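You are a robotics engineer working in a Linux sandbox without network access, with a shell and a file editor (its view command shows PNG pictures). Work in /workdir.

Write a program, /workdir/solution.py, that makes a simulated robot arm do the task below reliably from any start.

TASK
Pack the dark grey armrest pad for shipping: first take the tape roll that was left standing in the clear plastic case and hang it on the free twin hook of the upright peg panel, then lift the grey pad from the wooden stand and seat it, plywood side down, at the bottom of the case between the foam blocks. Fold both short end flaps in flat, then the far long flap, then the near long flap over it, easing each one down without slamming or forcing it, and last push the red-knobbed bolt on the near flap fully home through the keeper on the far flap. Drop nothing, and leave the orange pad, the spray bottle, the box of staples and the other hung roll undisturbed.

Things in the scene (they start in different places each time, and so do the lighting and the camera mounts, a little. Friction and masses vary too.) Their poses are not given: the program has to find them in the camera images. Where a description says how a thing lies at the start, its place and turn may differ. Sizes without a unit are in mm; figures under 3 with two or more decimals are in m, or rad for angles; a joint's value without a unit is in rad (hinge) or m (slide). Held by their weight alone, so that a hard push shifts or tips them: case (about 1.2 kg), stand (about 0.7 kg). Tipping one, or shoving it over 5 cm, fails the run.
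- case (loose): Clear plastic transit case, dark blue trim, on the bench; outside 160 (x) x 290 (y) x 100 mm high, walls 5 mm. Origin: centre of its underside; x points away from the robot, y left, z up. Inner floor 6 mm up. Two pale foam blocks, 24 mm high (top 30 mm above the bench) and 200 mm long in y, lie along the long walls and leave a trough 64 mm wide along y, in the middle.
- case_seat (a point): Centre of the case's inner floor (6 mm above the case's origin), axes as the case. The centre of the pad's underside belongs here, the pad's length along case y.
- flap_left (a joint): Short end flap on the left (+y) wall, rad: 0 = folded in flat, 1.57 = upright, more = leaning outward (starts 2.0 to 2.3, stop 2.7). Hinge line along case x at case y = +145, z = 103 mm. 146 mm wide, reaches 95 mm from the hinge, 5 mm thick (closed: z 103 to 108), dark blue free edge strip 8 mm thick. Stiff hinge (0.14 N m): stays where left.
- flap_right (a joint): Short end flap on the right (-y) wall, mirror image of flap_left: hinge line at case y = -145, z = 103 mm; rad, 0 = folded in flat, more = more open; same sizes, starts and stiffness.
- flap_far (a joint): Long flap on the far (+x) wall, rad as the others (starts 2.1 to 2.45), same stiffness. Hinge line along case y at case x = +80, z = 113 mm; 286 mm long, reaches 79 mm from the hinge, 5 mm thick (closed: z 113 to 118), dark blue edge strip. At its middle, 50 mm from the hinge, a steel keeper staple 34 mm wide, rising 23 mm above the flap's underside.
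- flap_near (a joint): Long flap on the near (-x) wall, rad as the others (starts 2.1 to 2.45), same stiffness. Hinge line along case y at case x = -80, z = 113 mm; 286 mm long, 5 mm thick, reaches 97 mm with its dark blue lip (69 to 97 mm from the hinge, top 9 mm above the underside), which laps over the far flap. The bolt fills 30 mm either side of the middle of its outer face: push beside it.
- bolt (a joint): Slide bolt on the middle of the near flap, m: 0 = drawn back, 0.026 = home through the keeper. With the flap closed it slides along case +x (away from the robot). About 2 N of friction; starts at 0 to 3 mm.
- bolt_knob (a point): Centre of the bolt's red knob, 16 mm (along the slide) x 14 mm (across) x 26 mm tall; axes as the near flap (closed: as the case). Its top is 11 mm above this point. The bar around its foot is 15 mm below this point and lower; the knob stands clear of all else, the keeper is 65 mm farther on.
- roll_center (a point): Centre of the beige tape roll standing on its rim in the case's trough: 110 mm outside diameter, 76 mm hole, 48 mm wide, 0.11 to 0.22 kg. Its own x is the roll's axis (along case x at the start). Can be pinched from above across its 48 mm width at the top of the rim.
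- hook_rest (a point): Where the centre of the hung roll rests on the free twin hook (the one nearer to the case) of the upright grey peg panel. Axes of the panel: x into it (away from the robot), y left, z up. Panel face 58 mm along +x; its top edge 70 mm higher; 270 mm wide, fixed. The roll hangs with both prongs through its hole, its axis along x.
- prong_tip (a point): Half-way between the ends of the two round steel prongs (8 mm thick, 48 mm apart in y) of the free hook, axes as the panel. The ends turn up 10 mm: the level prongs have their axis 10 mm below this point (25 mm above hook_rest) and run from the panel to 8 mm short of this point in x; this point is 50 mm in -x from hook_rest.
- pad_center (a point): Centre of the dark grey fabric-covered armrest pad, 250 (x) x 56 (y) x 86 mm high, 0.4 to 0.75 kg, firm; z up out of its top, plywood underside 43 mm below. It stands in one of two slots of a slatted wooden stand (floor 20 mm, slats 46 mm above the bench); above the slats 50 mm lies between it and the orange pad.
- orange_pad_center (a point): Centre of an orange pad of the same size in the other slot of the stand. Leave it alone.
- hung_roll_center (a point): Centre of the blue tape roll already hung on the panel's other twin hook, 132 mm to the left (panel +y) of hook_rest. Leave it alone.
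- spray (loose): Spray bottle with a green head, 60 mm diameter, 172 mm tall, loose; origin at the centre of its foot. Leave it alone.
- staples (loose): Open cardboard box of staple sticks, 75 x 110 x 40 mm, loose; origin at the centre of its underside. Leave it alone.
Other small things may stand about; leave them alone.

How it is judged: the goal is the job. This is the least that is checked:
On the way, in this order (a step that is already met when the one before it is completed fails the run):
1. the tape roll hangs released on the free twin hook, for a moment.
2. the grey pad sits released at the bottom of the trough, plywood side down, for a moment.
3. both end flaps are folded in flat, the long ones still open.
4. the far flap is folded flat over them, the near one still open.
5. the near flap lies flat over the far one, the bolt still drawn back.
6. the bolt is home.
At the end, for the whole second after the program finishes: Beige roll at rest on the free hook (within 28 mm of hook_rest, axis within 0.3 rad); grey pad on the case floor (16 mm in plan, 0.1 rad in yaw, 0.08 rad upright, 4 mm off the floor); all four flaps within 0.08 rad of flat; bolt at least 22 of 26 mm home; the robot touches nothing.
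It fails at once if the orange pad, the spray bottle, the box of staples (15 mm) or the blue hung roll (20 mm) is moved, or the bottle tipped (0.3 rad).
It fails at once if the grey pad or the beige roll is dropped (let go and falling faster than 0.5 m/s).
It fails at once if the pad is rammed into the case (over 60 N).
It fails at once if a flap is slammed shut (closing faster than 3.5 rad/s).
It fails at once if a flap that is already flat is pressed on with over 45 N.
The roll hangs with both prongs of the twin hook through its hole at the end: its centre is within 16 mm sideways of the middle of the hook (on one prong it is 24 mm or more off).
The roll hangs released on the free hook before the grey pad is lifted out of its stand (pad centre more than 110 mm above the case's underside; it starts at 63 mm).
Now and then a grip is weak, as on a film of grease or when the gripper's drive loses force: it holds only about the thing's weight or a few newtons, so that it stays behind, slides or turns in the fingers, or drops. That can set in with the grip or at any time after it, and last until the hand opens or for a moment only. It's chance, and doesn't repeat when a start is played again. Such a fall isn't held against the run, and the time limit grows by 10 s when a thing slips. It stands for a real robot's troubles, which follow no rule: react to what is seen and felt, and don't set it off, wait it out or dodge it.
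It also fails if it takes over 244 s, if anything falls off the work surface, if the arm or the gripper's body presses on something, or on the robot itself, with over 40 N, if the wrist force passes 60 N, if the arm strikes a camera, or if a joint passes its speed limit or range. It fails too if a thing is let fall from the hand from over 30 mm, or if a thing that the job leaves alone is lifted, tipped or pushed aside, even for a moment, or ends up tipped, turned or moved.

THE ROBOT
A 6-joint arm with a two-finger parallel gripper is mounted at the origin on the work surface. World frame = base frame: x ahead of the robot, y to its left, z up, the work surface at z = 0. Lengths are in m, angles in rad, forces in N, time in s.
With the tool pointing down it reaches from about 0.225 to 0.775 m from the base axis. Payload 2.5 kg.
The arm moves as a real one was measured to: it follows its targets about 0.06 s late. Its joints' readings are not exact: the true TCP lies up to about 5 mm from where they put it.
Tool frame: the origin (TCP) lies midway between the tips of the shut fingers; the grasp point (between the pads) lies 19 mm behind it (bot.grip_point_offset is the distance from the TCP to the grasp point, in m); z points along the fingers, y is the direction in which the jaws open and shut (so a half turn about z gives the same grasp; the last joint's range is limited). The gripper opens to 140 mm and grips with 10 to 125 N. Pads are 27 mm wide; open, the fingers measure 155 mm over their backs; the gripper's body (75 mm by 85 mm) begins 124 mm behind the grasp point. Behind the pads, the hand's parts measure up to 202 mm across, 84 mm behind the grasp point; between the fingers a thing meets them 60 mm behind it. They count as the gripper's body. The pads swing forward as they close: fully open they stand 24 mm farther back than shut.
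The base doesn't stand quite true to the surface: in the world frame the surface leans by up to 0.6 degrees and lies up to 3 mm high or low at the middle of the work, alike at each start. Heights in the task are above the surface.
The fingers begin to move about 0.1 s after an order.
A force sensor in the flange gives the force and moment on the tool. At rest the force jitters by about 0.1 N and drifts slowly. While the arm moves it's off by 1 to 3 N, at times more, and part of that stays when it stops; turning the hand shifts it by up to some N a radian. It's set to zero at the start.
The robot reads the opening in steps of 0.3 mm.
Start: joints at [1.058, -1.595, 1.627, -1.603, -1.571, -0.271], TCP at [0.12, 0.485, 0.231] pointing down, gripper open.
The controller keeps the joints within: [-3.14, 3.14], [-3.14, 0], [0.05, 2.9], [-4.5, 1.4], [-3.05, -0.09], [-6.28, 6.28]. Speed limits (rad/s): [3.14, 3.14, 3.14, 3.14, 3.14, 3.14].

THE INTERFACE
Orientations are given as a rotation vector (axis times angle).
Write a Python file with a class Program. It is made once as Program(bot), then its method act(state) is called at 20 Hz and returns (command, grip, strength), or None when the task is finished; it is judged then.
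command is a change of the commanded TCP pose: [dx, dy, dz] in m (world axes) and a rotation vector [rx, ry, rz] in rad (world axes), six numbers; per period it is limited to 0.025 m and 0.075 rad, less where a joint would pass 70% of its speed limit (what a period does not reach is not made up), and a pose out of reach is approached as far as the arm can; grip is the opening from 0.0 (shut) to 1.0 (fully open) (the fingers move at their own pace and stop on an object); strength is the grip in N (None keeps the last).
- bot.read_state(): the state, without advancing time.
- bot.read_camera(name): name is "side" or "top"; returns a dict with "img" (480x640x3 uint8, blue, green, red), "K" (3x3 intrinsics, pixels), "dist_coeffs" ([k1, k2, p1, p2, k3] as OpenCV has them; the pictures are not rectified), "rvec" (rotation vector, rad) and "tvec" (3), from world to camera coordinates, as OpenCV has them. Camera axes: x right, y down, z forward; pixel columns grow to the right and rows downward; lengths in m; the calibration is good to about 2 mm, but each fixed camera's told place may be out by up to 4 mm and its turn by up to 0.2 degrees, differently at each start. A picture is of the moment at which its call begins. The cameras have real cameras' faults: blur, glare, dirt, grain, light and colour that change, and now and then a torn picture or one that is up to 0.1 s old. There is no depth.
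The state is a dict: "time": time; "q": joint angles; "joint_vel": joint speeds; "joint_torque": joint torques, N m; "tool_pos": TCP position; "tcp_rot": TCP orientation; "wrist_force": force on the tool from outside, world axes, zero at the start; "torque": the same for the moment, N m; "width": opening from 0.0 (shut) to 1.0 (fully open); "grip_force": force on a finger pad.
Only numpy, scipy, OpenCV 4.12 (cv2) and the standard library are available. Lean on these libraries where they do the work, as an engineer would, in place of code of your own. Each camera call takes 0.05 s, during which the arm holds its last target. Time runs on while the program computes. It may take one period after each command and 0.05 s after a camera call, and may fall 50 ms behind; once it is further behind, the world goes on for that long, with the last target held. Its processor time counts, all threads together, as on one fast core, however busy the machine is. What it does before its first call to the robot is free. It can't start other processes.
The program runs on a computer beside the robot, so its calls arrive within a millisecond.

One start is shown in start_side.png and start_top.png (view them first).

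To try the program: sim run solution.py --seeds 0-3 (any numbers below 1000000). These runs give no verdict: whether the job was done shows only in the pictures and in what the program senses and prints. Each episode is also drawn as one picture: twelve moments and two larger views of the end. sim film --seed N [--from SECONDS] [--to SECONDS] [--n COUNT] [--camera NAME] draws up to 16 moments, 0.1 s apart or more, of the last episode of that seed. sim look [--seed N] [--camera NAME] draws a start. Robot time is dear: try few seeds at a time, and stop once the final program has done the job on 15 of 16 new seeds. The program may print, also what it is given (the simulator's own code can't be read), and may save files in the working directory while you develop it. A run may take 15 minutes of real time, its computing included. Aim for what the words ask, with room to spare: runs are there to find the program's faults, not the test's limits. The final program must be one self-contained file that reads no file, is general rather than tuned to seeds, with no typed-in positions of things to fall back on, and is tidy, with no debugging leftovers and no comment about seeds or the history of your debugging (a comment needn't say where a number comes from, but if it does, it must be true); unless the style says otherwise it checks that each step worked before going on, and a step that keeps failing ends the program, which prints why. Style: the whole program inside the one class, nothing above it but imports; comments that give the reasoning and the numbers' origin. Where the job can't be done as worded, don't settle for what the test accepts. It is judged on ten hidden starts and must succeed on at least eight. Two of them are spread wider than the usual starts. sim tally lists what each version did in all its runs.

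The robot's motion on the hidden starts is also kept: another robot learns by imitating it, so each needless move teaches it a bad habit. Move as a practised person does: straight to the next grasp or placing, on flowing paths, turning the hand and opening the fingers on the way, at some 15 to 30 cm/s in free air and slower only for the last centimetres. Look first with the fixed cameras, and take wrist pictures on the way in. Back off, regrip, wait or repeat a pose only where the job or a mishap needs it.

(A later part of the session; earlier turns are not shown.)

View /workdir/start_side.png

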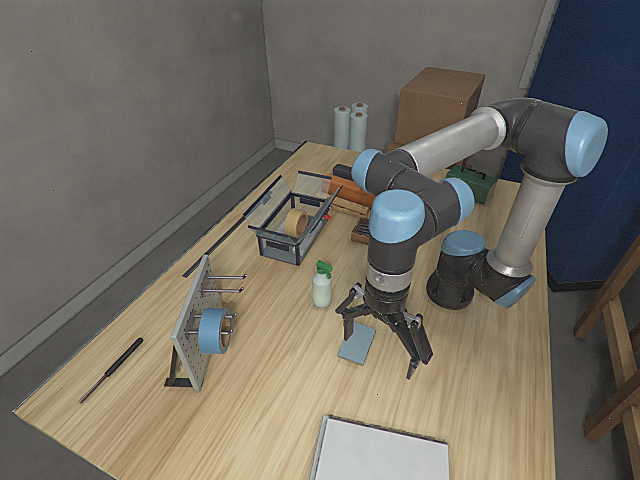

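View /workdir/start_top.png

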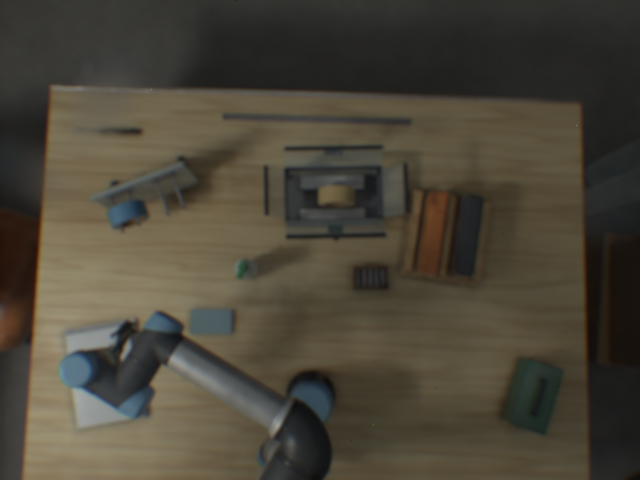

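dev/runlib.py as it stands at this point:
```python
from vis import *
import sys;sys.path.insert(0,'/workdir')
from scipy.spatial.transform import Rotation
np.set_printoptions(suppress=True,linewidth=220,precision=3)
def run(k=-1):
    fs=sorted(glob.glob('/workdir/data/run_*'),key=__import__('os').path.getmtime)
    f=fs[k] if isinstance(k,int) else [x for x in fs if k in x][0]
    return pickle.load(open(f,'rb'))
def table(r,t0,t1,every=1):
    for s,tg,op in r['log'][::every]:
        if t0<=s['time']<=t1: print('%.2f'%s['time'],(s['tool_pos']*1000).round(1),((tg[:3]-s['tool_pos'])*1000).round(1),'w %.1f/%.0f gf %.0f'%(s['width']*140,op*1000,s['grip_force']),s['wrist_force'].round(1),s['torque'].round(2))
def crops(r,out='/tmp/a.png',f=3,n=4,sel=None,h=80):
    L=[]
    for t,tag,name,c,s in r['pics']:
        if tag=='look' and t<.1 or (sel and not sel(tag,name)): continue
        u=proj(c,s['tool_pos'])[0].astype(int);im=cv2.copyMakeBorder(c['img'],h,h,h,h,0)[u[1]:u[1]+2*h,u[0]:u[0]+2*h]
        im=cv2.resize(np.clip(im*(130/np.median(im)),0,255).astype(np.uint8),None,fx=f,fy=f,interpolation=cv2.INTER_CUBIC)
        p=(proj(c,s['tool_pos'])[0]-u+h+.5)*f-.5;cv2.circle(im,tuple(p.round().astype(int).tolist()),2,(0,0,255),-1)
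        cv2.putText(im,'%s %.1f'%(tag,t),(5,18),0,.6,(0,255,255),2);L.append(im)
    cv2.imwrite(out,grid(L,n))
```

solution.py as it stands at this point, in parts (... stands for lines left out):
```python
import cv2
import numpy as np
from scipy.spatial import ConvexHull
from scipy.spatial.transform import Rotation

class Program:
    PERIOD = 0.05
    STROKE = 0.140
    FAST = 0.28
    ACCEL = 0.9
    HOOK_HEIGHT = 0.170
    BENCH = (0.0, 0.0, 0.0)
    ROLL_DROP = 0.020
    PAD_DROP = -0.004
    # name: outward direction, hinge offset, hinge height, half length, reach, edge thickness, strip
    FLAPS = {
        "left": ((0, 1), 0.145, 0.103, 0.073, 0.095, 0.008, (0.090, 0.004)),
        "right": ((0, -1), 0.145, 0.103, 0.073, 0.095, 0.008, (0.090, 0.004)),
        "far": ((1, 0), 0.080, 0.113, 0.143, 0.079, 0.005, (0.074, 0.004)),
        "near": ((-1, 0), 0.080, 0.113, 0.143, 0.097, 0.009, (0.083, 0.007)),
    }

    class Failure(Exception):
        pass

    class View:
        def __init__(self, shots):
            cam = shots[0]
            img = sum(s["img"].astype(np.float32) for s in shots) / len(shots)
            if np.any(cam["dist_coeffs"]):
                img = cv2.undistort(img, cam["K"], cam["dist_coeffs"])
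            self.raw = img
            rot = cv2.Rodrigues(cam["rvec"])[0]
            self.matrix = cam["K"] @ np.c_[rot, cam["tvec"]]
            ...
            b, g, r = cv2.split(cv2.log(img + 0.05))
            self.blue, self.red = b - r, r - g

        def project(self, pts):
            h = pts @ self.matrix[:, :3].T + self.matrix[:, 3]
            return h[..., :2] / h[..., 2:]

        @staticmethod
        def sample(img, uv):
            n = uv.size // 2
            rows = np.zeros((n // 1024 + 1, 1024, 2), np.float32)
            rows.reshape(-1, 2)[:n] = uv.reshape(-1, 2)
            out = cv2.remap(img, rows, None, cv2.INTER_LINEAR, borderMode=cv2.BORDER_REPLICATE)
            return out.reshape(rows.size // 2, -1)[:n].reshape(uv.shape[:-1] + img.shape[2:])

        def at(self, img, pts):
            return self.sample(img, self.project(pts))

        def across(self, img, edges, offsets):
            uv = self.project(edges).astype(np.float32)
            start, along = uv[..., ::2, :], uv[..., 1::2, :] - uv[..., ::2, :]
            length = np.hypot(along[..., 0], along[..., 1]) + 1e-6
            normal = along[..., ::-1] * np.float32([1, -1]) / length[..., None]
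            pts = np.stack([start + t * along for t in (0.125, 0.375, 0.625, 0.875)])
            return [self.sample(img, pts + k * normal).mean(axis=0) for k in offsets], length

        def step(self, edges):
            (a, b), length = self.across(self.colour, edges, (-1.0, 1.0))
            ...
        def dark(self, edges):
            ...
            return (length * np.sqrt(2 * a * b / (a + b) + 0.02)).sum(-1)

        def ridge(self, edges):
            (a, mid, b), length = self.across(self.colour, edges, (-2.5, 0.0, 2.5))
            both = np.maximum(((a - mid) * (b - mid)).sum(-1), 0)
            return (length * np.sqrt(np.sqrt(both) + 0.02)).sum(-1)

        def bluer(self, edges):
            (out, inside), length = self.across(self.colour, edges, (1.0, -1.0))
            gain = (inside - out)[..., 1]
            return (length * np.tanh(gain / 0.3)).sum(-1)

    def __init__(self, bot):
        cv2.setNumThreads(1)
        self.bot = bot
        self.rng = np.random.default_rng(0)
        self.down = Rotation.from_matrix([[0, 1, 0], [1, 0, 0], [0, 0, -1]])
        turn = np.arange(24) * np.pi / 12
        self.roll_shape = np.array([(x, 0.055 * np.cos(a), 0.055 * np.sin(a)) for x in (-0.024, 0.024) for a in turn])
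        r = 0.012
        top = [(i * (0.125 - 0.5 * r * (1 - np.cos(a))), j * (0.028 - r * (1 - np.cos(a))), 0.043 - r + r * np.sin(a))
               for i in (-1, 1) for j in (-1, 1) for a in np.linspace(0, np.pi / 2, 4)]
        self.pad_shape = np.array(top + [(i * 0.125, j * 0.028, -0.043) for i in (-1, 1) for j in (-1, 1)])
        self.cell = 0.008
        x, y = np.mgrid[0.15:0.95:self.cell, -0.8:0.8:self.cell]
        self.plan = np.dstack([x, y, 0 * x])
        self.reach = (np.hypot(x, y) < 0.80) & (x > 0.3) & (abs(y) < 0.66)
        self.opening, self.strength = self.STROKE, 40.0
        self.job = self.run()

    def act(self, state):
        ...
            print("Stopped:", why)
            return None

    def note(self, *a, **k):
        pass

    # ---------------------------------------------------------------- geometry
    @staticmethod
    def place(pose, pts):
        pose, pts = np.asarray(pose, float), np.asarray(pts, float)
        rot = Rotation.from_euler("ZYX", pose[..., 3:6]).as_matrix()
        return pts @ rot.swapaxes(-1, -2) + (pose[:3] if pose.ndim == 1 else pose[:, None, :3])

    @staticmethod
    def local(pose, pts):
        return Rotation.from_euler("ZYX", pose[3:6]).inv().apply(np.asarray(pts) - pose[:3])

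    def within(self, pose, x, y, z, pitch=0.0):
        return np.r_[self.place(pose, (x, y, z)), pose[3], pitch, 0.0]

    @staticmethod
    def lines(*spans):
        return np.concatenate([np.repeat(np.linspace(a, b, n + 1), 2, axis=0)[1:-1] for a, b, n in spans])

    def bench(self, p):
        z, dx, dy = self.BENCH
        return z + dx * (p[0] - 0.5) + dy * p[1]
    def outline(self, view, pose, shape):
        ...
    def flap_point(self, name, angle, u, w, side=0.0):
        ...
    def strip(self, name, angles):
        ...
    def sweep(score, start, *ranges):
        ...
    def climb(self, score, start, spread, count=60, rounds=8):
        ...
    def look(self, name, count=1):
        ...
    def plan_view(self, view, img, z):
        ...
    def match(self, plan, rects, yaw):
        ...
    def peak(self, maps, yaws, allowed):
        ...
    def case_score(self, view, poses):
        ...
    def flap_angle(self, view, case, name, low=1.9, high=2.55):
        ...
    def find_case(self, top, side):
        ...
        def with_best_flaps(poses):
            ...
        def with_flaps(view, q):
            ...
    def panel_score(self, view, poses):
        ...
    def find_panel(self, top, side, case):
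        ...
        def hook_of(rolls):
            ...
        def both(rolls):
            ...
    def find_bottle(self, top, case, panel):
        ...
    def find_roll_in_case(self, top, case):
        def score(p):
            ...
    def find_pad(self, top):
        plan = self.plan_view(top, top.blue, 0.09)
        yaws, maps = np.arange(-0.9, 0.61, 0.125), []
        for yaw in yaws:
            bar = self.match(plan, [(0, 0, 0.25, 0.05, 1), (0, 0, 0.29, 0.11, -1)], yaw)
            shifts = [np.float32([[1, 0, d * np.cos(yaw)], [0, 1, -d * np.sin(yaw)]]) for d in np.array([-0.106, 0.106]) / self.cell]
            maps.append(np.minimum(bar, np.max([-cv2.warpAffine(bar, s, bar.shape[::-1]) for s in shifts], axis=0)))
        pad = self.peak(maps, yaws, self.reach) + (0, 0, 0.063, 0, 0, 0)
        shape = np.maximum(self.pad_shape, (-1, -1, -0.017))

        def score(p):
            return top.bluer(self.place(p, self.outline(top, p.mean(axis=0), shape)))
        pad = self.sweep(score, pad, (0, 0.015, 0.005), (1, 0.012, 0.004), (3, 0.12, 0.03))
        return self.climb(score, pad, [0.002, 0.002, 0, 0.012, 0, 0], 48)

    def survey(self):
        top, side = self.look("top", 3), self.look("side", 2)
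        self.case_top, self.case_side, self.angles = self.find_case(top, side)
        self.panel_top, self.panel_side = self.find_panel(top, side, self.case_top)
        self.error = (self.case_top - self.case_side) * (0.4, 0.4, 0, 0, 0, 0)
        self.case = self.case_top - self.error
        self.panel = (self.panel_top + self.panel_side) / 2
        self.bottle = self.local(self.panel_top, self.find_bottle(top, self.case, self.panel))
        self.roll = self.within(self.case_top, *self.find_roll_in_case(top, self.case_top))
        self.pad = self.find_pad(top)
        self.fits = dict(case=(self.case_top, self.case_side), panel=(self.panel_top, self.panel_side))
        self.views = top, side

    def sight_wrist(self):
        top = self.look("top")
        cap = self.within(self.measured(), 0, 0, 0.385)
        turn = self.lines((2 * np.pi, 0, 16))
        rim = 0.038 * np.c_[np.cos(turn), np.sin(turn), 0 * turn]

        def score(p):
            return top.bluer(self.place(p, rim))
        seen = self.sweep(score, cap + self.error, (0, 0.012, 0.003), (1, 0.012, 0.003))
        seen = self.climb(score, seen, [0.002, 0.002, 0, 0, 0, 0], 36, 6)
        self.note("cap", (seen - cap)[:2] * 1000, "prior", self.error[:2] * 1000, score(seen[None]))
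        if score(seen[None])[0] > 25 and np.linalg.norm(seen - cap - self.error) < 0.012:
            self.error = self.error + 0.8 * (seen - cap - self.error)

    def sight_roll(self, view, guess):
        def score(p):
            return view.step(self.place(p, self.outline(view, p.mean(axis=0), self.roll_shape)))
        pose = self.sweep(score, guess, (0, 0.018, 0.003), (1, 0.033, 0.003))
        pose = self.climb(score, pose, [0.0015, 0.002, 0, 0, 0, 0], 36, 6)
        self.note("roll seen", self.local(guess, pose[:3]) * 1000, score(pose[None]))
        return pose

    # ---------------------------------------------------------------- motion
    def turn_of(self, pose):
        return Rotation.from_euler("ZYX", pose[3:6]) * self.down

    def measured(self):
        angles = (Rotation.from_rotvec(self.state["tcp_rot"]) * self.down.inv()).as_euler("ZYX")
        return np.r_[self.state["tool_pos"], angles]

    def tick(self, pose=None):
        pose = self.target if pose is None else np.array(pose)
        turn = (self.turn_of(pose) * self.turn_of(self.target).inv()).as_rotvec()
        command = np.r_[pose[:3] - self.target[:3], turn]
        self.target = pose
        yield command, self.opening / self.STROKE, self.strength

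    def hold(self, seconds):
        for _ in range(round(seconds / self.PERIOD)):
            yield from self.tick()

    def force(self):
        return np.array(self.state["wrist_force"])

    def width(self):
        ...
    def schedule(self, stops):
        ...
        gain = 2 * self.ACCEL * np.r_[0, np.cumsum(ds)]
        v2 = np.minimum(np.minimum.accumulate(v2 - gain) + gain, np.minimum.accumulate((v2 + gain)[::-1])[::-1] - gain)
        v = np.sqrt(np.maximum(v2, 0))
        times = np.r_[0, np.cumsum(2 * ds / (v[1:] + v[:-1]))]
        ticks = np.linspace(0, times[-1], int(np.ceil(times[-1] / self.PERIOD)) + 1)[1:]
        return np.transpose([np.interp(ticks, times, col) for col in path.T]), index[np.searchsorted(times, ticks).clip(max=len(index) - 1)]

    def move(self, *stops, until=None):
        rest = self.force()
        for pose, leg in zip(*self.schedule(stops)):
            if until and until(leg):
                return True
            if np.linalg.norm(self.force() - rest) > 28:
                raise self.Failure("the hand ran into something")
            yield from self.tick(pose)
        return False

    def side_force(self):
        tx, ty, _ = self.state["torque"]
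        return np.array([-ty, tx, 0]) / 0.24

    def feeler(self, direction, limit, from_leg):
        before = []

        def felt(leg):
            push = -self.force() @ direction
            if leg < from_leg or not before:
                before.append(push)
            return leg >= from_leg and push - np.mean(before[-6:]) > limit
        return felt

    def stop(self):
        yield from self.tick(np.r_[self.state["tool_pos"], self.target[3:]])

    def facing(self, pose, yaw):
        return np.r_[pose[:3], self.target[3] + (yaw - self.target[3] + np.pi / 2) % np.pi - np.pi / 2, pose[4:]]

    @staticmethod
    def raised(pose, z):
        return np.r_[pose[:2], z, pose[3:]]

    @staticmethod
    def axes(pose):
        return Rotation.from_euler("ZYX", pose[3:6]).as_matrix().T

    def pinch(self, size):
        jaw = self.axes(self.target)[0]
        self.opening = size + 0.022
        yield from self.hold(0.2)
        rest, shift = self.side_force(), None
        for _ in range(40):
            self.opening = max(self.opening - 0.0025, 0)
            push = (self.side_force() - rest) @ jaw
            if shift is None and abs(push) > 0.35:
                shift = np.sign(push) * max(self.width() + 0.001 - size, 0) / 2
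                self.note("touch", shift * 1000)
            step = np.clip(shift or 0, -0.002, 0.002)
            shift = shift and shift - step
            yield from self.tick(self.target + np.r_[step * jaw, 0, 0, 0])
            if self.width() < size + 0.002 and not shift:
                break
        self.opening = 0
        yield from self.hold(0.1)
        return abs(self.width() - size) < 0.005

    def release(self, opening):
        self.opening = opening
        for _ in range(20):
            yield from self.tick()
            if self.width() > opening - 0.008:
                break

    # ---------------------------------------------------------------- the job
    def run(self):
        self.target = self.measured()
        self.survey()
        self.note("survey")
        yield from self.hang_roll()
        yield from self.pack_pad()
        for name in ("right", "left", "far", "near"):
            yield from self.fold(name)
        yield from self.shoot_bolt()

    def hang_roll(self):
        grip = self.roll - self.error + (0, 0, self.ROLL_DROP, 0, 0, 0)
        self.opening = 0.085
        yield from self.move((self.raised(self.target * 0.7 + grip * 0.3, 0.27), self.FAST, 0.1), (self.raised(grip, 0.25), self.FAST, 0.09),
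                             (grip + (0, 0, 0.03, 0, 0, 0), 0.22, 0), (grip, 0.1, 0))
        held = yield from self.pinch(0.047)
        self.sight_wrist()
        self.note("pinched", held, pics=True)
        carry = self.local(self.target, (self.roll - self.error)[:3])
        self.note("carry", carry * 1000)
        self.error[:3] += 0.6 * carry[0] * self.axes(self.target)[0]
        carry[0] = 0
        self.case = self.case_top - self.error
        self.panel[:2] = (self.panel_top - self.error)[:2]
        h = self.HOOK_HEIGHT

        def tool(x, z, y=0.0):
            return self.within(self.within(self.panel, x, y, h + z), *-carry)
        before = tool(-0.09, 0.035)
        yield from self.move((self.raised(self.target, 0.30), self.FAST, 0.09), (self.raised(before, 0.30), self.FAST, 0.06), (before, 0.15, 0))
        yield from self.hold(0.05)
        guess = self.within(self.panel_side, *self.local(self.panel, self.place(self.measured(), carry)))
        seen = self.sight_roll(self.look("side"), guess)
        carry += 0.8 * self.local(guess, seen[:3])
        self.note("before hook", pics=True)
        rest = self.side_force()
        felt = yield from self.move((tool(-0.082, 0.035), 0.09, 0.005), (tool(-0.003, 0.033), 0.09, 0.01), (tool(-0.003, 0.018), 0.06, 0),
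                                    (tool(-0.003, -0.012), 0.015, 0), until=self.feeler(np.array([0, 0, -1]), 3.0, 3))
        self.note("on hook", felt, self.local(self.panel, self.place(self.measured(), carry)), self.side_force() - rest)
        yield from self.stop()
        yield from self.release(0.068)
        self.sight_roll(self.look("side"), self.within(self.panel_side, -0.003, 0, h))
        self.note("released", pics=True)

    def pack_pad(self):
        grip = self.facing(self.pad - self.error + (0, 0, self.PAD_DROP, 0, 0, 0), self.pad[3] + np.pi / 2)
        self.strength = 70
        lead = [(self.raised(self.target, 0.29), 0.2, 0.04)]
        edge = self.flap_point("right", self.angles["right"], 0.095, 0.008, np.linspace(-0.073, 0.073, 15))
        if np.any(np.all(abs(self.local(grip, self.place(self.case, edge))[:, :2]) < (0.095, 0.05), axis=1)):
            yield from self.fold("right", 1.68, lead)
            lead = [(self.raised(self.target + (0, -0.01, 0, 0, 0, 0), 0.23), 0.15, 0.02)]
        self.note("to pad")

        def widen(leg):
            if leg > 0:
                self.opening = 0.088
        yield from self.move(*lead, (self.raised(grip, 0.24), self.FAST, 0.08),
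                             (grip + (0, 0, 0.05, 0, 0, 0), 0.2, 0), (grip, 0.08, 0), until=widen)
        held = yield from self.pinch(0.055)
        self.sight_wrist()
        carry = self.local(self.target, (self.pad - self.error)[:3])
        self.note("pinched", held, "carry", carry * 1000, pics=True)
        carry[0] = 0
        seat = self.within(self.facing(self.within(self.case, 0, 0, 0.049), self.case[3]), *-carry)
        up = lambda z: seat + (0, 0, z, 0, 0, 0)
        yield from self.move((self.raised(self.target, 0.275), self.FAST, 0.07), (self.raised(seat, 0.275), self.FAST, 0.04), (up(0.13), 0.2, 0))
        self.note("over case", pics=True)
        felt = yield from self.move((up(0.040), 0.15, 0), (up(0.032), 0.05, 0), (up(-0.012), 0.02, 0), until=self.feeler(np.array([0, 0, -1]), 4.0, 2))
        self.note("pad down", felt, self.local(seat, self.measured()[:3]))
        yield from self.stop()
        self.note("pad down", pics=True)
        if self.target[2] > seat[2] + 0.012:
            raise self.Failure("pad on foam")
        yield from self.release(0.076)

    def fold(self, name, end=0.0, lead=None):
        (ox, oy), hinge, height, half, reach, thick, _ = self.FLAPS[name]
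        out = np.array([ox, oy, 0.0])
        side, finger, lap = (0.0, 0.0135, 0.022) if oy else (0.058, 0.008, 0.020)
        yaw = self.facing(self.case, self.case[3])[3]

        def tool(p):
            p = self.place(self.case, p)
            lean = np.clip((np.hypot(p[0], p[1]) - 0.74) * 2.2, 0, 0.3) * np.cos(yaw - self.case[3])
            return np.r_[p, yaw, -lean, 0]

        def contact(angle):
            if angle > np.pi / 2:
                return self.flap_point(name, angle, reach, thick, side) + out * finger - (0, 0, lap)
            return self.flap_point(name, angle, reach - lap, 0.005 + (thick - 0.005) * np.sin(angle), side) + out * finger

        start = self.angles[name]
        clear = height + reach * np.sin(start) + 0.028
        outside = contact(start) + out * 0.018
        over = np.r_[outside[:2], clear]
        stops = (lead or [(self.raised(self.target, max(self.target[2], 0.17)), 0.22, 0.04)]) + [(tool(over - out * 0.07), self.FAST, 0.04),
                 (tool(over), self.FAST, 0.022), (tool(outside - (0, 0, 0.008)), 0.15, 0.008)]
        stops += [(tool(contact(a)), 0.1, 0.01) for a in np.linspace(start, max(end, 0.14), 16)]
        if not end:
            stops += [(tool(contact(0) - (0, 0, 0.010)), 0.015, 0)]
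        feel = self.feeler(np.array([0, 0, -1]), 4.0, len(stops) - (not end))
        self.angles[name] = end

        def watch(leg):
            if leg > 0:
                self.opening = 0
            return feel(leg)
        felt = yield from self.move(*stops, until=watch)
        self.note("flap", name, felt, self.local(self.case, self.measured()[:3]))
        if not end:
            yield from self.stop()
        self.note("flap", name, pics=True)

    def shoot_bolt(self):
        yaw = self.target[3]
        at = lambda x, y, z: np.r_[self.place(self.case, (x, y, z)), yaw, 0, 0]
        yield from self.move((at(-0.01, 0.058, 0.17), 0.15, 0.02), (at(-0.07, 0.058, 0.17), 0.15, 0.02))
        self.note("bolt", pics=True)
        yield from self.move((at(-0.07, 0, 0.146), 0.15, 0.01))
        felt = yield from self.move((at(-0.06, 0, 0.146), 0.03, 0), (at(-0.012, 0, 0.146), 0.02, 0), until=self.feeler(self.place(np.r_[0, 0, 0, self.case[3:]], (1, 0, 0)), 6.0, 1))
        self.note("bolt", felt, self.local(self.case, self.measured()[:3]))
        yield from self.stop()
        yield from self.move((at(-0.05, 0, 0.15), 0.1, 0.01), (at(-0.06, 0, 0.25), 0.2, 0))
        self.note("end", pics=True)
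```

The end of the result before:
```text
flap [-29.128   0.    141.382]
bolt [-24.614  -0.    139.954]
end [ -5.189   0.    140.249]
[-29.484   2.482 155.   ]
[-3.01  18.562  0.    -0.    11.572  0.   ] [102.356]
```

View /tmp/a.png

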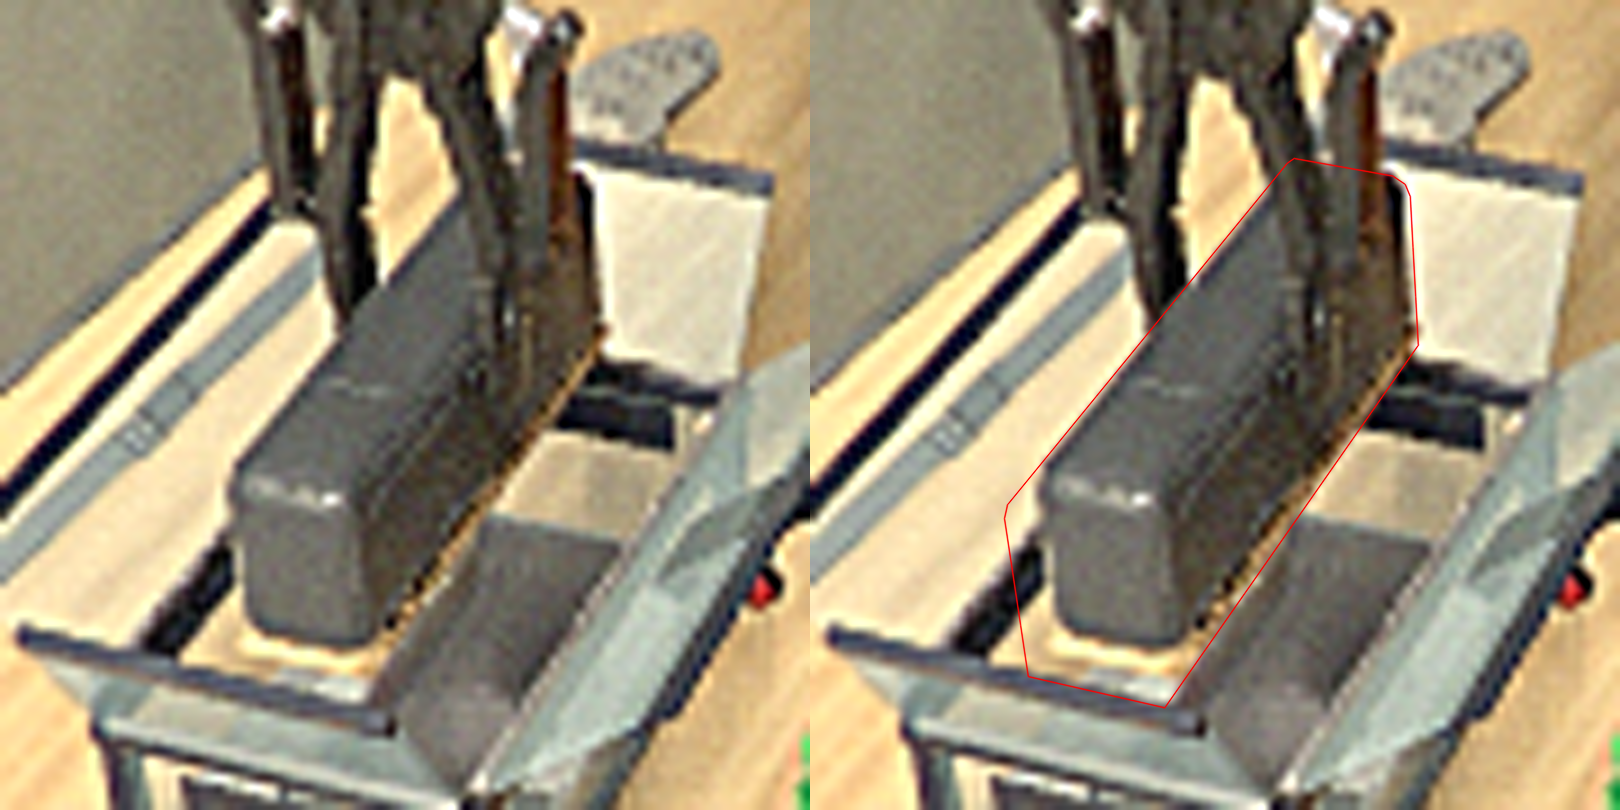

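```bash
cd /workdir; python3 - <<'E'
s=open('solution.py').read()
# ---- shapes
a=s.index("        r = 0.012\n"); b=s.index("        self.cell = 0.008")
s=s[:a]+'''        ball = np.mgrid[0:3, 0:3, 0:3].reshape(3, -1).T[1:]
        corner = (0.018, 0.115, 0.028) + 0.010 * ball / np.linalg.norm(ball, axis=1, keepdims=True)
        self.pad_shape = np.concatenate([corner * s for s in np.mgrid[-1:2:2, -1:2:2, -1:2:2].reshape(3, -1).T]) + (0, 0, 0.005)
'''+s[b:]
s=s.replace('''        def bluer(self, edges):
            (out, inside), length = self.across(self.colour, edges, (1.0, -1.0))
            gain = (inside - out)[..., 1]
            return (length * np.tanh(gain / 0.3)).sum(-1)
''','''        def bluer(self, edges):
            (out, inside), length = self.across(self.colour, edges, (1.0, -1.0))
            return (length * np.tanh((inside - out)[..., 1] / 0.3)).sum(-1)

        def darker(self, edges):
            (out, inside), length = self.across(self.light, edges, (1.0, -1.0))
            return (length * np.tanh((out - inside) / 0.4)).sum(-1)
''')
s=s.replace('''    class Failure(Exception):
        pass
''','''    class Failure(Exception):
        pass

    class Slipped(Exception):
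        pass
''')
s=s.replace("self.opening, self.strength = self.STROKE, 40.0","self.opening, self.strength, self.holding = self.STROKE, 30.0, None")
s=s.replace('''        pad = self.peak(maps, yaws, self.reach) + (0, 0, 0.063, 0, 0, 0)''','''        pad = self.peak(maps, yaws, self.reach) + (0, 0, 0.063, np.pi / 2, 0, 0)''')
s=s.replace('''    def within(self, pose, x, y, z, pitch=0.0):
        return np.r_[self.place(pose, (x, y, z)), pose[3], pitch, 0.0]
''','''    @staticmethod
    def chain(*poses):
        pos, rot = np.zeros(3), Rotation.identity()
        for pose in poses:
            pos, rot = pos + rot.apply(pose[:3]), rot * Rotation.from_euler("ZYX", pose[3:6])
        return np.r_[pos, rot.as_euler("ZYX")]

    @staticmethod
    def inverse(pose):
        back = Rotation.from_euler("ZYX", pose[3:6]).inv()
        return np.r_[-back.apply(pose[:3]), back.as_euler("ZYX")]

    def within(self, pose, x, y, z):
        return np.r_[self.place(pose, (x, y, z)), pose[3:6]]
''')
a=s.index("    def survey(self):"); b=s.index("    # ---------------------------------------------------------------- motion")
s=s[:a]+'''    def survey(self):
        top, side = self.look("top", 3), self.look("side", 2)
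        self.case_top, self.case_side, self.angles = self.find_case(top, side)
        self.panel_top, self.panel_side = self.find_panel(top, side, self.case_top)
        self.error = (self.case_top - self.case_side) * (0.4, 0.4, 0, 0, 0, 0)
        self.bottle = self.find_bottle(top, self.case_top, self.panel_top)
        self.roll = self.within(self.case_top, *self.find_roll_in_case(top, self.case_top))
        self.pad = self.find_pad(top)
        self.fits = dict(case=(self.case_top, self.case_side), panel=(self.panel_top, self.panel_side))
        self.views = top, side

    @property
    def case(self):
        return self.case_top - self.error

    @property
    def panel(self):
        return np.r_[(self.panel_top - self.error)[:3], self.panel_side[3:]]

    def sight_wrist(self):
        top = self.look("top")
        cap = self.within(self.measured(), 0, 0, 0.383)
        turn = self.lines((2 * np.pi, 0, 16))
        rim = 0.038 * np.c_[np.cos(turn), np.sin(turn), 0 * turn]

        def score(p):
            return top.bluer(self.place(p, rim))
        seen = self.sweep(score, cap + self.error, (0, 0.012, 0.003), (1, 0.012, 0.003))
        seen = self.climb(score, seen, [0.002, 0.002, 0, 0, 0, 0], 36, 6)
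        self.note("cap", (seen - cap)[:2] * 1000, "prior", self.error[:2] * 1000, score(seen[None]))
        if score(seen[None])[0] < 25 or np.linalg.norm(seen - cap - self.error) > 0.014:
            return self.error
        return self.error + 0.8 * (seen - cap - self.error)

    def sight_carried(self, carry, shape, measure, frame, frame_side, swing):
        side = self.look("side")
        hand = self.chain(frame_side, self.inverse(frame), self.measured())

        def pose_of(shifts):
            rot = Rotation.from_euler("ZYX", hand[3:]) * Rotation.from_euler("ZYX", carry[3:] + shifts[:, 3:])
            return np.c_[self.place(hand, carry[:3] + shifts[:, :3]), rot.as_euler("ZYX")]

        def score(shifts):
            poses = pose_of(shifts)
            doubt = (shifts[:, 0] / 0.002) ** 2 + (shifts[:, 1] / 0.003) ** 2 + np.minimum((shifts[:, 2] / 0.0025) ** 2, 6)
            return measure(side, self.place(poses, self.outline(side, poses.mean(axis=0), shape))) - 0.5 * doubt
        shift = self.sweep(score, np.array([0, 0, -0.015, 0, 0, 0.0]), (0, 0.003, 0.003), (2, 0.024, 0.003), (5, swing, 0.07))
        shift = self.sweep(score, shift, (0, 0.004, 0.002), (1, 0.01, 0.002), (2, 0.004, 0.004))
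        shift = self.climb(score, shift, [0.001, 0.0015, 0.0015, 0, 0, swing / 20], 48, 6)
        self.note("carried", shift * 1000, score(shift[None]))
        return shift

'''+s[b:]
a=s.index("    def move(self")
s=s[:a]+'''    def move(self, *stops, until=None):
        rest = self.force()
        for pose, leg in zip(*self.schedule(stops)):
            if self.holding and self.width() < self.holding - 0.008:
                step = pose - self.target
                for share in (0.75, 0.5, 0.25):
                    yield from self.tick(self.target + share * step)
                raise self.Slipped
            if until and until(leg):
                yield from self.tick(np.r_[self.state["tool_pos"], self.target[3:]])
                return True
            if np.linalg.norm(self.force() - rest) > 25:
                yield from self.tick(np.r_[self.state["tool_pos"], self.target[3:]])
                raise self.Failure("the hand ran into something")
            yield from self.tick(pose)
        return False

    def side_force(self):
        tx, ty, _ = self.state["torque"]
        return np.array([-ty, tx, 0]) / 0.24

    def landing(self, limit, from_leg):
        before = []

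        def felt(leg):
            lift = self.force()[2]
            if len(before) > 2 and leg >= from_leg and lift - np.median(before[-8:]) > limit:
                return True
            before.append(lift)
        return felt

    @staticmethod
    def raised(pose, z):
        return np.r_[pose[:2], z, pose[3:]]

    @staticmethod
    def axes(pose):
        return Rotation.from_euler("ZYX", pose[3:6]).as_matrix().T

    def pinch(self, size):
        jaw = self.axes(self.target)[0]
        self.opening = size + 0.022
        yield from self.hold(0.15)
        rest, shift = self.side_force(), None
        for _ in range(40):
            self.opening = max(self.opening - 0.003, 0)
            push = (self.side_force() - rest) @ jaw
            if shift is None and abs(push) > 0.35:
                shift = np.sign(push) * max(self.width() + 0.001 - size, 0) / 2
                self.note("touch", shift * 1000)
            step = np.clip(shift or 0, -0.002, 0.002)
            shift = shift and shift - step
            yield from self.tick(self.target + np.r_[step * jaw, 0, 0, 0])
            if self.width() < size + 0.002 and not shift:
                break
        self.opening = 0
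        yield from self.hold(0.1)
        self.holding = size
        if abs(self.width() - size) > 0.005:
            raise self.Slipped

    def release(self, opening):
        self.holding, self.opening = None, opening
        for _ in range(20):
            yield from self.tick()
            if self.width() > opening - 0.008:
                break

    # ---------------------------------------------------------------- the job
    def run(self):
        self.target = self.measured()
        self.survey()
        self.note("survey")
        try:
            yield from self.hang_roll()
            yield from self.pack_pad()
        except self.Slipped:
            self.note("SLIPPED", pics=True)
            self.holding = None
            yield from self.hold(1.0)
            self.opening = 0.09
            yield from self.move((self.raised(self.target, 0.3), 0.2, 0.04), (np.array([0.26, 0.05, 0.3, 0, 0, 0]), self.FAST, 0))
            self.note("lookout", pics=True)
            return
        for name in ("right", "left", "far", "near"):
            yield from self.fold(name)
        yield from self.shoot_bolt()

    def plan_threading(self):
        h = self.HOOK_HEIGHT
        bottle = self.local(self.panel_top, self.bottle) - (0, 0, h)
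        bottle = bottle[ConvexHull(bottle[:, :2]).vertices]
        bottle = np.concatenate([bottle - (0, 0, d) for d in (0, 0.012)])
        prongs = np.array([(x, y, z) for y in (-0.024, 0.024)
                           for x, z in [(-0.05, 0.035)] + [(x, 0.025) for x in np.arange(-0.042, 0.03, 0.01)]])
        knots = np.array([-0.092, -0.07, -0.048, -0.026, -0.003])
        xs = np.linspace(knots[0], knots[-1], 17)
        spread = np.array([np.interp(xs, knots, row) for row in np.eye(5)])

        def gap(paths, pts):
            z, pitch = (paths[:, :5] @ spread)[..., None], (paths[:, 5:] @ spread)[..., None]
            dx, dz = pts[:, 0] - xs[:, None], pts[:, 2] - z
            along = abs(dx * np.cos(pitch) - dz * np.sin(pitch)) - 0.024
            radial = abs(np.hypot(pts[:, 1], dx * np.sin(pitch) + dz * np.cos(pitch)) - 0.0465) - 0.0085
            outside = np.hypot(np.maximum(along, 0), np.maximum(radial, 0))
            return (outside + np.minimum(np.maximum(along, radial), 0)).min(axis=-1)

        def score(paths):
            risk = np.exp(-(gap(paths, prongs) - 0.004) / 0.003) + np.exp(-(gap(paths, bottle) - 0.002) / 0.003)
            pitch = paths[:, 5:]
            effort = 0.3 * (np.diff(pitch, 2) ** 2).sum(1) + 100 * (np.diff(paths[:, :5], 2) ** 2).sum(1) + 0.1 * (pitch ** 2).sum(1)
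            return -np.log(risk.mean(axis=1)) - effort - 50 * (np.maximum(pitch - 0.55, 0) ** 2).sum(1)

        path = np.r_[0.032, 0.032, 0.031, 0.03, 0.026, np.zeros(5)]
        if gap(path[None], bottle).min() < 0.012:
            tipped = np.r_[0.085, 0.06, 0.04, 0.03, 0.026, 0.5, 0.5, 0.35, 0.15, 0]
            path = self.climb(score, tipped, [0.006] * 4 + [0.003] + [0.1] * 4 + [0], 90, 14)
        self.note("thread", path.round(3), gap(path[None], prongs).min() - 0.004, gap(path[None], bottle).min())
        return [np.array([x, 0, h + z, 0, pitch, 0]) for x, z, pitch in zip(knots, path[:5], path[5:])]

    def hang_roll(self):
        thread = self.plan_threading()
        grip = self.roll - self.error + (0, 0, self.ROLL_DROP, 0, 0, 0)
        self.opening = 0.082
        yield from self.move((self.raised(self.target * 0.7 + grip * 0.3, 0.27), self.FAST, 0.1), (self.raised(grip, 0.25), self.FAST, 0.09),
                             (grip + (0, 0, 0.035, 0, 0, 0), 0.22, 0), (grip, 0.08, 0))
        yield from self.pinch(0.047)
        self.error = self.sight_wrist()
        carry = self.chain(self.inverse(self.target), self.roll - self.error)
        self.note("pinched; carry", carry * 1000, pics=True)
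        self.error[:3] += 0.6 * carry[0] * self.axes(self.target)[0]
        carry[0] = 0

        def tool(pose):
            return self.chain(self.panel, pose, self.inverse(carry))
        before = tool(thread[0])
        yield from self.move((self.raised(self.target, 0.30), self.FAST, 0.09), (self.raised(before, max(0.30, before[2] + 0.04)), self.FAST, 0.06), (before, 0.15, 0))
        yield from self.hold(0.05)
        carry += self.sight_carried(carry, self.roll_shape, self.View.step, self.panel, self.panel_side, 0)
        self.note("before hook", pics=True)
        rest, down = self.side_force(), self.landing(2.5, 5)
        hung = np.array([-0.003, 0, self.HOOK_HEIGHT, 0, 0, 0])
        felt = yield from self.move((tool(thread[0] * 0.7 + thread[1] * 0.3), 0.08, 0.01), *[(tool(p), 0.08, 0.012) for p in thread[1:]],
                                    (tool(hung + (0, 0, 0.012, 0, 0, 0)), 0.05, 0), (tool(hung - (0, 0, 0.012, 0, 0, 0)), 0.02, 0), until=down)
        self.note("on hook", felt, self.chain(self.inverse(self.panel), self.measured(), carry) * 1000, self.side_force() - rest)
        yield from self.release(0.068)
        self.note("released", pics=True)

    def pack_pad(self):
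        grip = self.pad - self.error + (0, 0, self.PAD_DROP, 0, 0, 0)
        lead = [(self.raised(self.target, 0.29), 0.2, 0.04)]
        edge = self.flap_point("right", self.angles["right"], 0.095, 0.008, np.linspace(-0.073, 0.073, 15))
        if np.any(np.all(abs(self.local(grip, self.place(self.case, edge))[:, :2]) < (0.095, 0.05), axis=1)):
            yield from self.fold("right", 1.68, lead)
            lead = [(self.raised(self.target + (0, -0.01, 0, 0, 0, 0), 0.23), 0.15, 0.02)]
        self.note("to pad")

        def widen(leg):
            if leg > 0:
                self.opening = 0.09
        yield from self.move(*lead, (self.raised(grip, 0.24), self.FAST, 0.08),
                             (grip + (0, 0, 0.048, 0, 0, 0), 0.2, 0), (grip, 0.07, 0), until=widen)
        yield from self.pinch(0.055)
        carry = self.chain(self.inverse(self.target), self.pad - self.sight_wrist())
        self.note("pinched; carry", carry * 1000, pics=True)
        carry[0] = 0

        def tool(z, x=0.0):
            return self.chain(self.within(self.case, x, 0, 0.049 + z), self.inverse(carry))
        yield from self.move((self.raised(self.target, 0.28), self.FAST, 0.07), (self.raised(tool(0), 0.28), self.FAST, 0.04), (tool(0.14), 0.2, 0))
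        yield from self.hold(0.05)
        shift = self.sight_carried(carry, self.pad_shape, self.View.darker, self.case, self.case_side, 0.49)
        self.note("over case", pics=True)
        felt = yield from self.move((tool(0.040), 0.15, 0), (tool(0.018), 0.04, 0), (tool(0.008), 0.04, 0), (tool(-0.012), 0.02, 0), until=self.landing(4.0, 1))
        height = self.measured()[2] - tool(0)[2]
        self.note("pad down", felt, height * 1000, pics=True)
        if height > 0.012:
            raise self.Failure("pad on foam")
        yield from self.release(0.076)

    def roomiest(self, name, tip_of):
        h = self.HOOK_HEIGHT
        frame = self.lines(((0.058, -0.069, 0.13), (0.058, -0.069, h + 0.07), 8), ((0.071, -0.069, 0.13), (0.071, -0.069, h + 0.07), 8),
                           ((0.064, -0.069, h + 0.07), (0.064, 0.03, h + 0.07), 8), ((-0.05, -0.028, h + 0.035), (0.058, -0.028, h + 0.03), 8))
        roll = np.concatenate([self.roll_shape * (k, 1, 1) + (-0.003, 0, h) for k in (1, 0.3)])
        things = self.local(self.case_top, np.r_[self.place(self.panel_top, np.r_[frame, roll]), self.bottle])

        def room(side):
            d = things - tip_of(side)
            half = np.c_[np.interp(d[:, 2], (0, 0.06, 0.08, 0.125), (0.008, 0.016, 0.034, 0.064)), np.interp(d[:, 2], (0.055, 0.065), (0.0135, 0.02))]
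            return np.linalg.norm(np.maximum(np.c_[abs(d[:, :2]) - half, -d[:, 2]], 0), axis=1).min()
        sides = (0.058, -0.058) if self.FLAPS[name][0][0] else (0, -0.03, 0.03, -0.055, 0.055)
        side = max(sides, key=lambda s: min(room(s), 0.012))
        self.note("side", name, side, room(side))
        return side, room(side)

    def fold(self, name, end=0.0, lead=None):
        (ox, oy), hinge, height, half, reach, thick, _ = self.FLAPS[name]
        out, finger, start = np.array([ox, oy, 0.0]), 0.0135 if oy else 0.007, self.angles[name]

        def tool(p):
            p = self.place(self.case, p)
            return np.r_[p, self.case[3], -np.clip((np.hypot(p[0], p[1]) - 0.75) * 2.2, 0, 0.3), 0]

        def contact(angle, side):
            if angle > np.pi / 2:
                lap = 0.015 + 0.022 * (angle - np.pi / 2)
                return self.flap_point(name, angle, reach, thick, side) + out * finger - (0, 0, lap)
            lap = 0.026 - 0.007 * angle
            return self.flap_point(name, angle, reach - lap, 0.009 if name == "near" else 0.005, side) + out * finger

        side, room = self.roomiest(name, lambda s: contact(start, s) + out * 0.018)
        outside = contact(start, side) + out * (0.018 if room > 0.006 else 0.011)
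        over = np.r_[outside[:2], height + reach * np.sin(start) + 0.028]
        stops = (lead or [(self.raised(self.target, max(self.target[2], 0.17)), 0.22, 0.04)]) + [
            (tool(over - out * 0.07), self.FAST, 0.04), (tool(over), self.FAST, 0.022), (tool(outside - (0, 0, 0.004)), 0.15, 0.008)]
        stops += [(tool(contact(a, side)), 0.1, 0.01) for a in np.linspace(start, max(end, 0.12), 16)]
        if not end:
            stops += [(tool(contact(0, side) - (0, 0, 0.010)), 0.018, 0)]
        down = self.landing(4.0, len(stops) - 2 + 2 * bool(end))
        self.angles[name] = end

        def watch(leg):
            if leg > 0:
                self.opening = 0
            return down(leg)
        felt = yield from self.move(*stops, until=watch)
        self.note("flap", name, felt, (self.local(self.case, self.measured()[:3]) - contact(0, side)) * 1000, pics=True)

    def shoot_bolt(self):
        def at(x, y, z):
            return self.within(self.case, x, y, z)
        side = self.local(self.case, self.target[:3])[1]
        ahead, rest, seen = self.axes(self.case)[0], [], []

        def home(leg):
            push = -self.side_force() @ ahead
            if leg < 3:
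                rest[:] = [push]
                return False
            if push - rest[0] > 0.8:
                seen.append((self.local(self.case, self.state["tool_pos"])[0], push))
            return len(seen) > 3 and push > np.median([p for _, p in seen]) + 1.8
        felt = yield from self.move((at(-0.03, side, 0.145), 0.15, 0.015), (at(-0.068, side * 0.7, 0.138), 0.15, 0.015), (at(-0.068, 0, 0.138), 0.15, 0.012),
                                    (at(-0.056, 0, 0.138), 0.04, 0), (at(-0.031, 0, 0.138), 0.035, 0), (at(-0.010, 0, 0.138), 0.02, 0), until=home)
        self.note("bolt", felt, np.round(seen, 4).tolist()[::3], "travel", (seen[-1][0] - seen[0][0]) * 1000)
        yield from self.move((self.within(self.target, -0.012, 0, 0.004), 0.1, 0.008), (self.within(self.target, -0.02, 0, 0.08), 0.2, 0))
        self.note("end", pics=True)
'''
s=s.replace("BENCH = (0.0, 0.0, 0.0)","BENCH = (0.0, 0.0, 0.007)")
open('solution.py','w').write(s)
E
cd dev; python3 - <<'E'
from runlib import *
from solution import Program
class Bot:
    def __init__(s,d): s.d=d;s.n={'top':0,'side':0}
    def read_camera(s,n): s.n[n]+=1; return s.d[n][(s.n[n]-1)%3]
for i in (1,5,7,15,17,18,21,22):
    p=Program(Bot(load(i)));p.survey();p.note=lambda *a,**k:print(i,*a);t=time.time();p.plan_threading();print(time.time()-t,p.panel_top[3],p.panel_side[3],p.pad)
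    p.roomiest('left',lambda s:p.flap_point('left',p.angles['left'],.095,.008,s)+(0,.0315,-.028))
for k in('082021','082439_360','082439_460','082625'):
  r=run(k)
  for t,tag,n,c,s in r['pics']:
    if n=='side' and tag in('before hook','over case'):
        class B:
            def read_camera(b,n): return c
        p=Program(B());p.state=s;p.note=lambda *a:print(k,tag,*a);t=time.time()
        if tag=='over case': p.sight_carried(np.array([0,0,.004,0,0,0]),p.pad_shape,p.View.darker,r['case'],r['fits']['case'][1],.49)
        else: p.sight_carried(np.array([0,0,-.02,0,0,0]),p.roll_shape,p.View.step,r['panel']+(0,0,.003,0,0,0),r['fits']['panel'][1],0)
        print(time.time()-t)
E
```

```text
1 thread [0.032 0.032 0.031 0.03  0.026 0.    0.    0.    0.    0.   ] 0.00907268685948132 0.09194530289413633
0.00220489501953125 0.2665053392500868 0.2669108204163179 [ 0.583 -0.353  0.06   1.414  0.     0.   ]
1 side left 0 0.03916879660765461
5 thread [0.032 0.032 0.031 0.03  0.026 0.    0.    0.    0.    0.   ] 0.00907268685948132 0.04013647164119324
0.0015468597412109375 0.26003441182287573 0.2710590202453015 [ 0.423 -0.477  0.06   1.103  0.     0.   ]
5 side left 0 0.028965310722748733
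7 thread [0.032 0.032 0.031 0.03  0.026 0.    0.    0.    0.    0.   ] 0.00907268685948132 0.04171970912593806
0.002118349075317383 0.1827379948205476 0.1812415543420099 [ 0.512 -0.325  0.061  1.271  0.     0.   ]
7 side left 0.03 0.014793103452943962
15 thread [0.032 0.032 0.031 0.03  0.026 0.    0.    0.    0.    0.   ] 0.00907268685948132 0.04559834268281667
0.0009357929229736328 0.34920151380377235 0.358322988669525 [ 0.438 -0.39   0.06   1.177  0.     0.   ]
15 side left 0 0.01572918918510542
17 thread [0.032 0.032 0.031 0.03  0.026 0.    0.    0.    0.    0.   ] 0.00907268685948132 0.11868928114072963
0.0025920867919921875 0.27298866903282415 0.28210494585443086 [ 0.46  -0.483  0.06   1.554  0.     0.   ]
17 side left -0.03 0.02480875832142325
18 thread [0.071 0.047 0.03  0.026 0.024 0.519 0.527 0.372 0.183 0.   ] 0.009498720210283695 0.018811380519915714
0.09572434425354004 0.3142850830942292 0.32190109980098175 [ 0.561 -0.442  0.06   1.547  0.     0.   ]
18 side left 0 0.04560369878008279
21 thread [0.083 0.067 0.05  0.039 0.024 0.438 0.55  0.483 0.072 0.   ] 0.002190708564831275 0.0031006161433894458
0.12257719039916992 0.2962825052175494 0.3044157874706473 [ 0.378 -0.455  0.06   1.158  0.     0.   ]
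21 side left 0 0.13621536851658553
22 thread [0.032 0.032 0.031 0.03  0.026 0.    0.    0.    0.    0.   ] 0.00907268685948132 0.014711147680436153
0.001834869384765625 0.10910196996162728 0.11791388746650412 [ 0.49  -0.493  0.06   1.382  0.     0.   ]
22 side left 0 0.12751840679560905
082021 before hook carried [-0.135 -0.738  9.772  0.     0.     0.   ] [88.8]
0.07747745513916016
082439_360 before hook carried [ 3.318  4.516 -1.477  0.     0.     0.   ] [90.798]
0.06974148750305176
082439_460 before hook carried [ 7.363 14.924 -5.505  0.     0.     0.   ] [69.044]
0.06879496574401855
082625 before hook carried [-2.898 -3.261  0.169  0.     0.     0.   ] [92.453]
0.07130861282348633
082625 over case carried [ 1.838  2.14  -8.722  0.     0.    -5.519] [86.181]
0.09131050109863281
```

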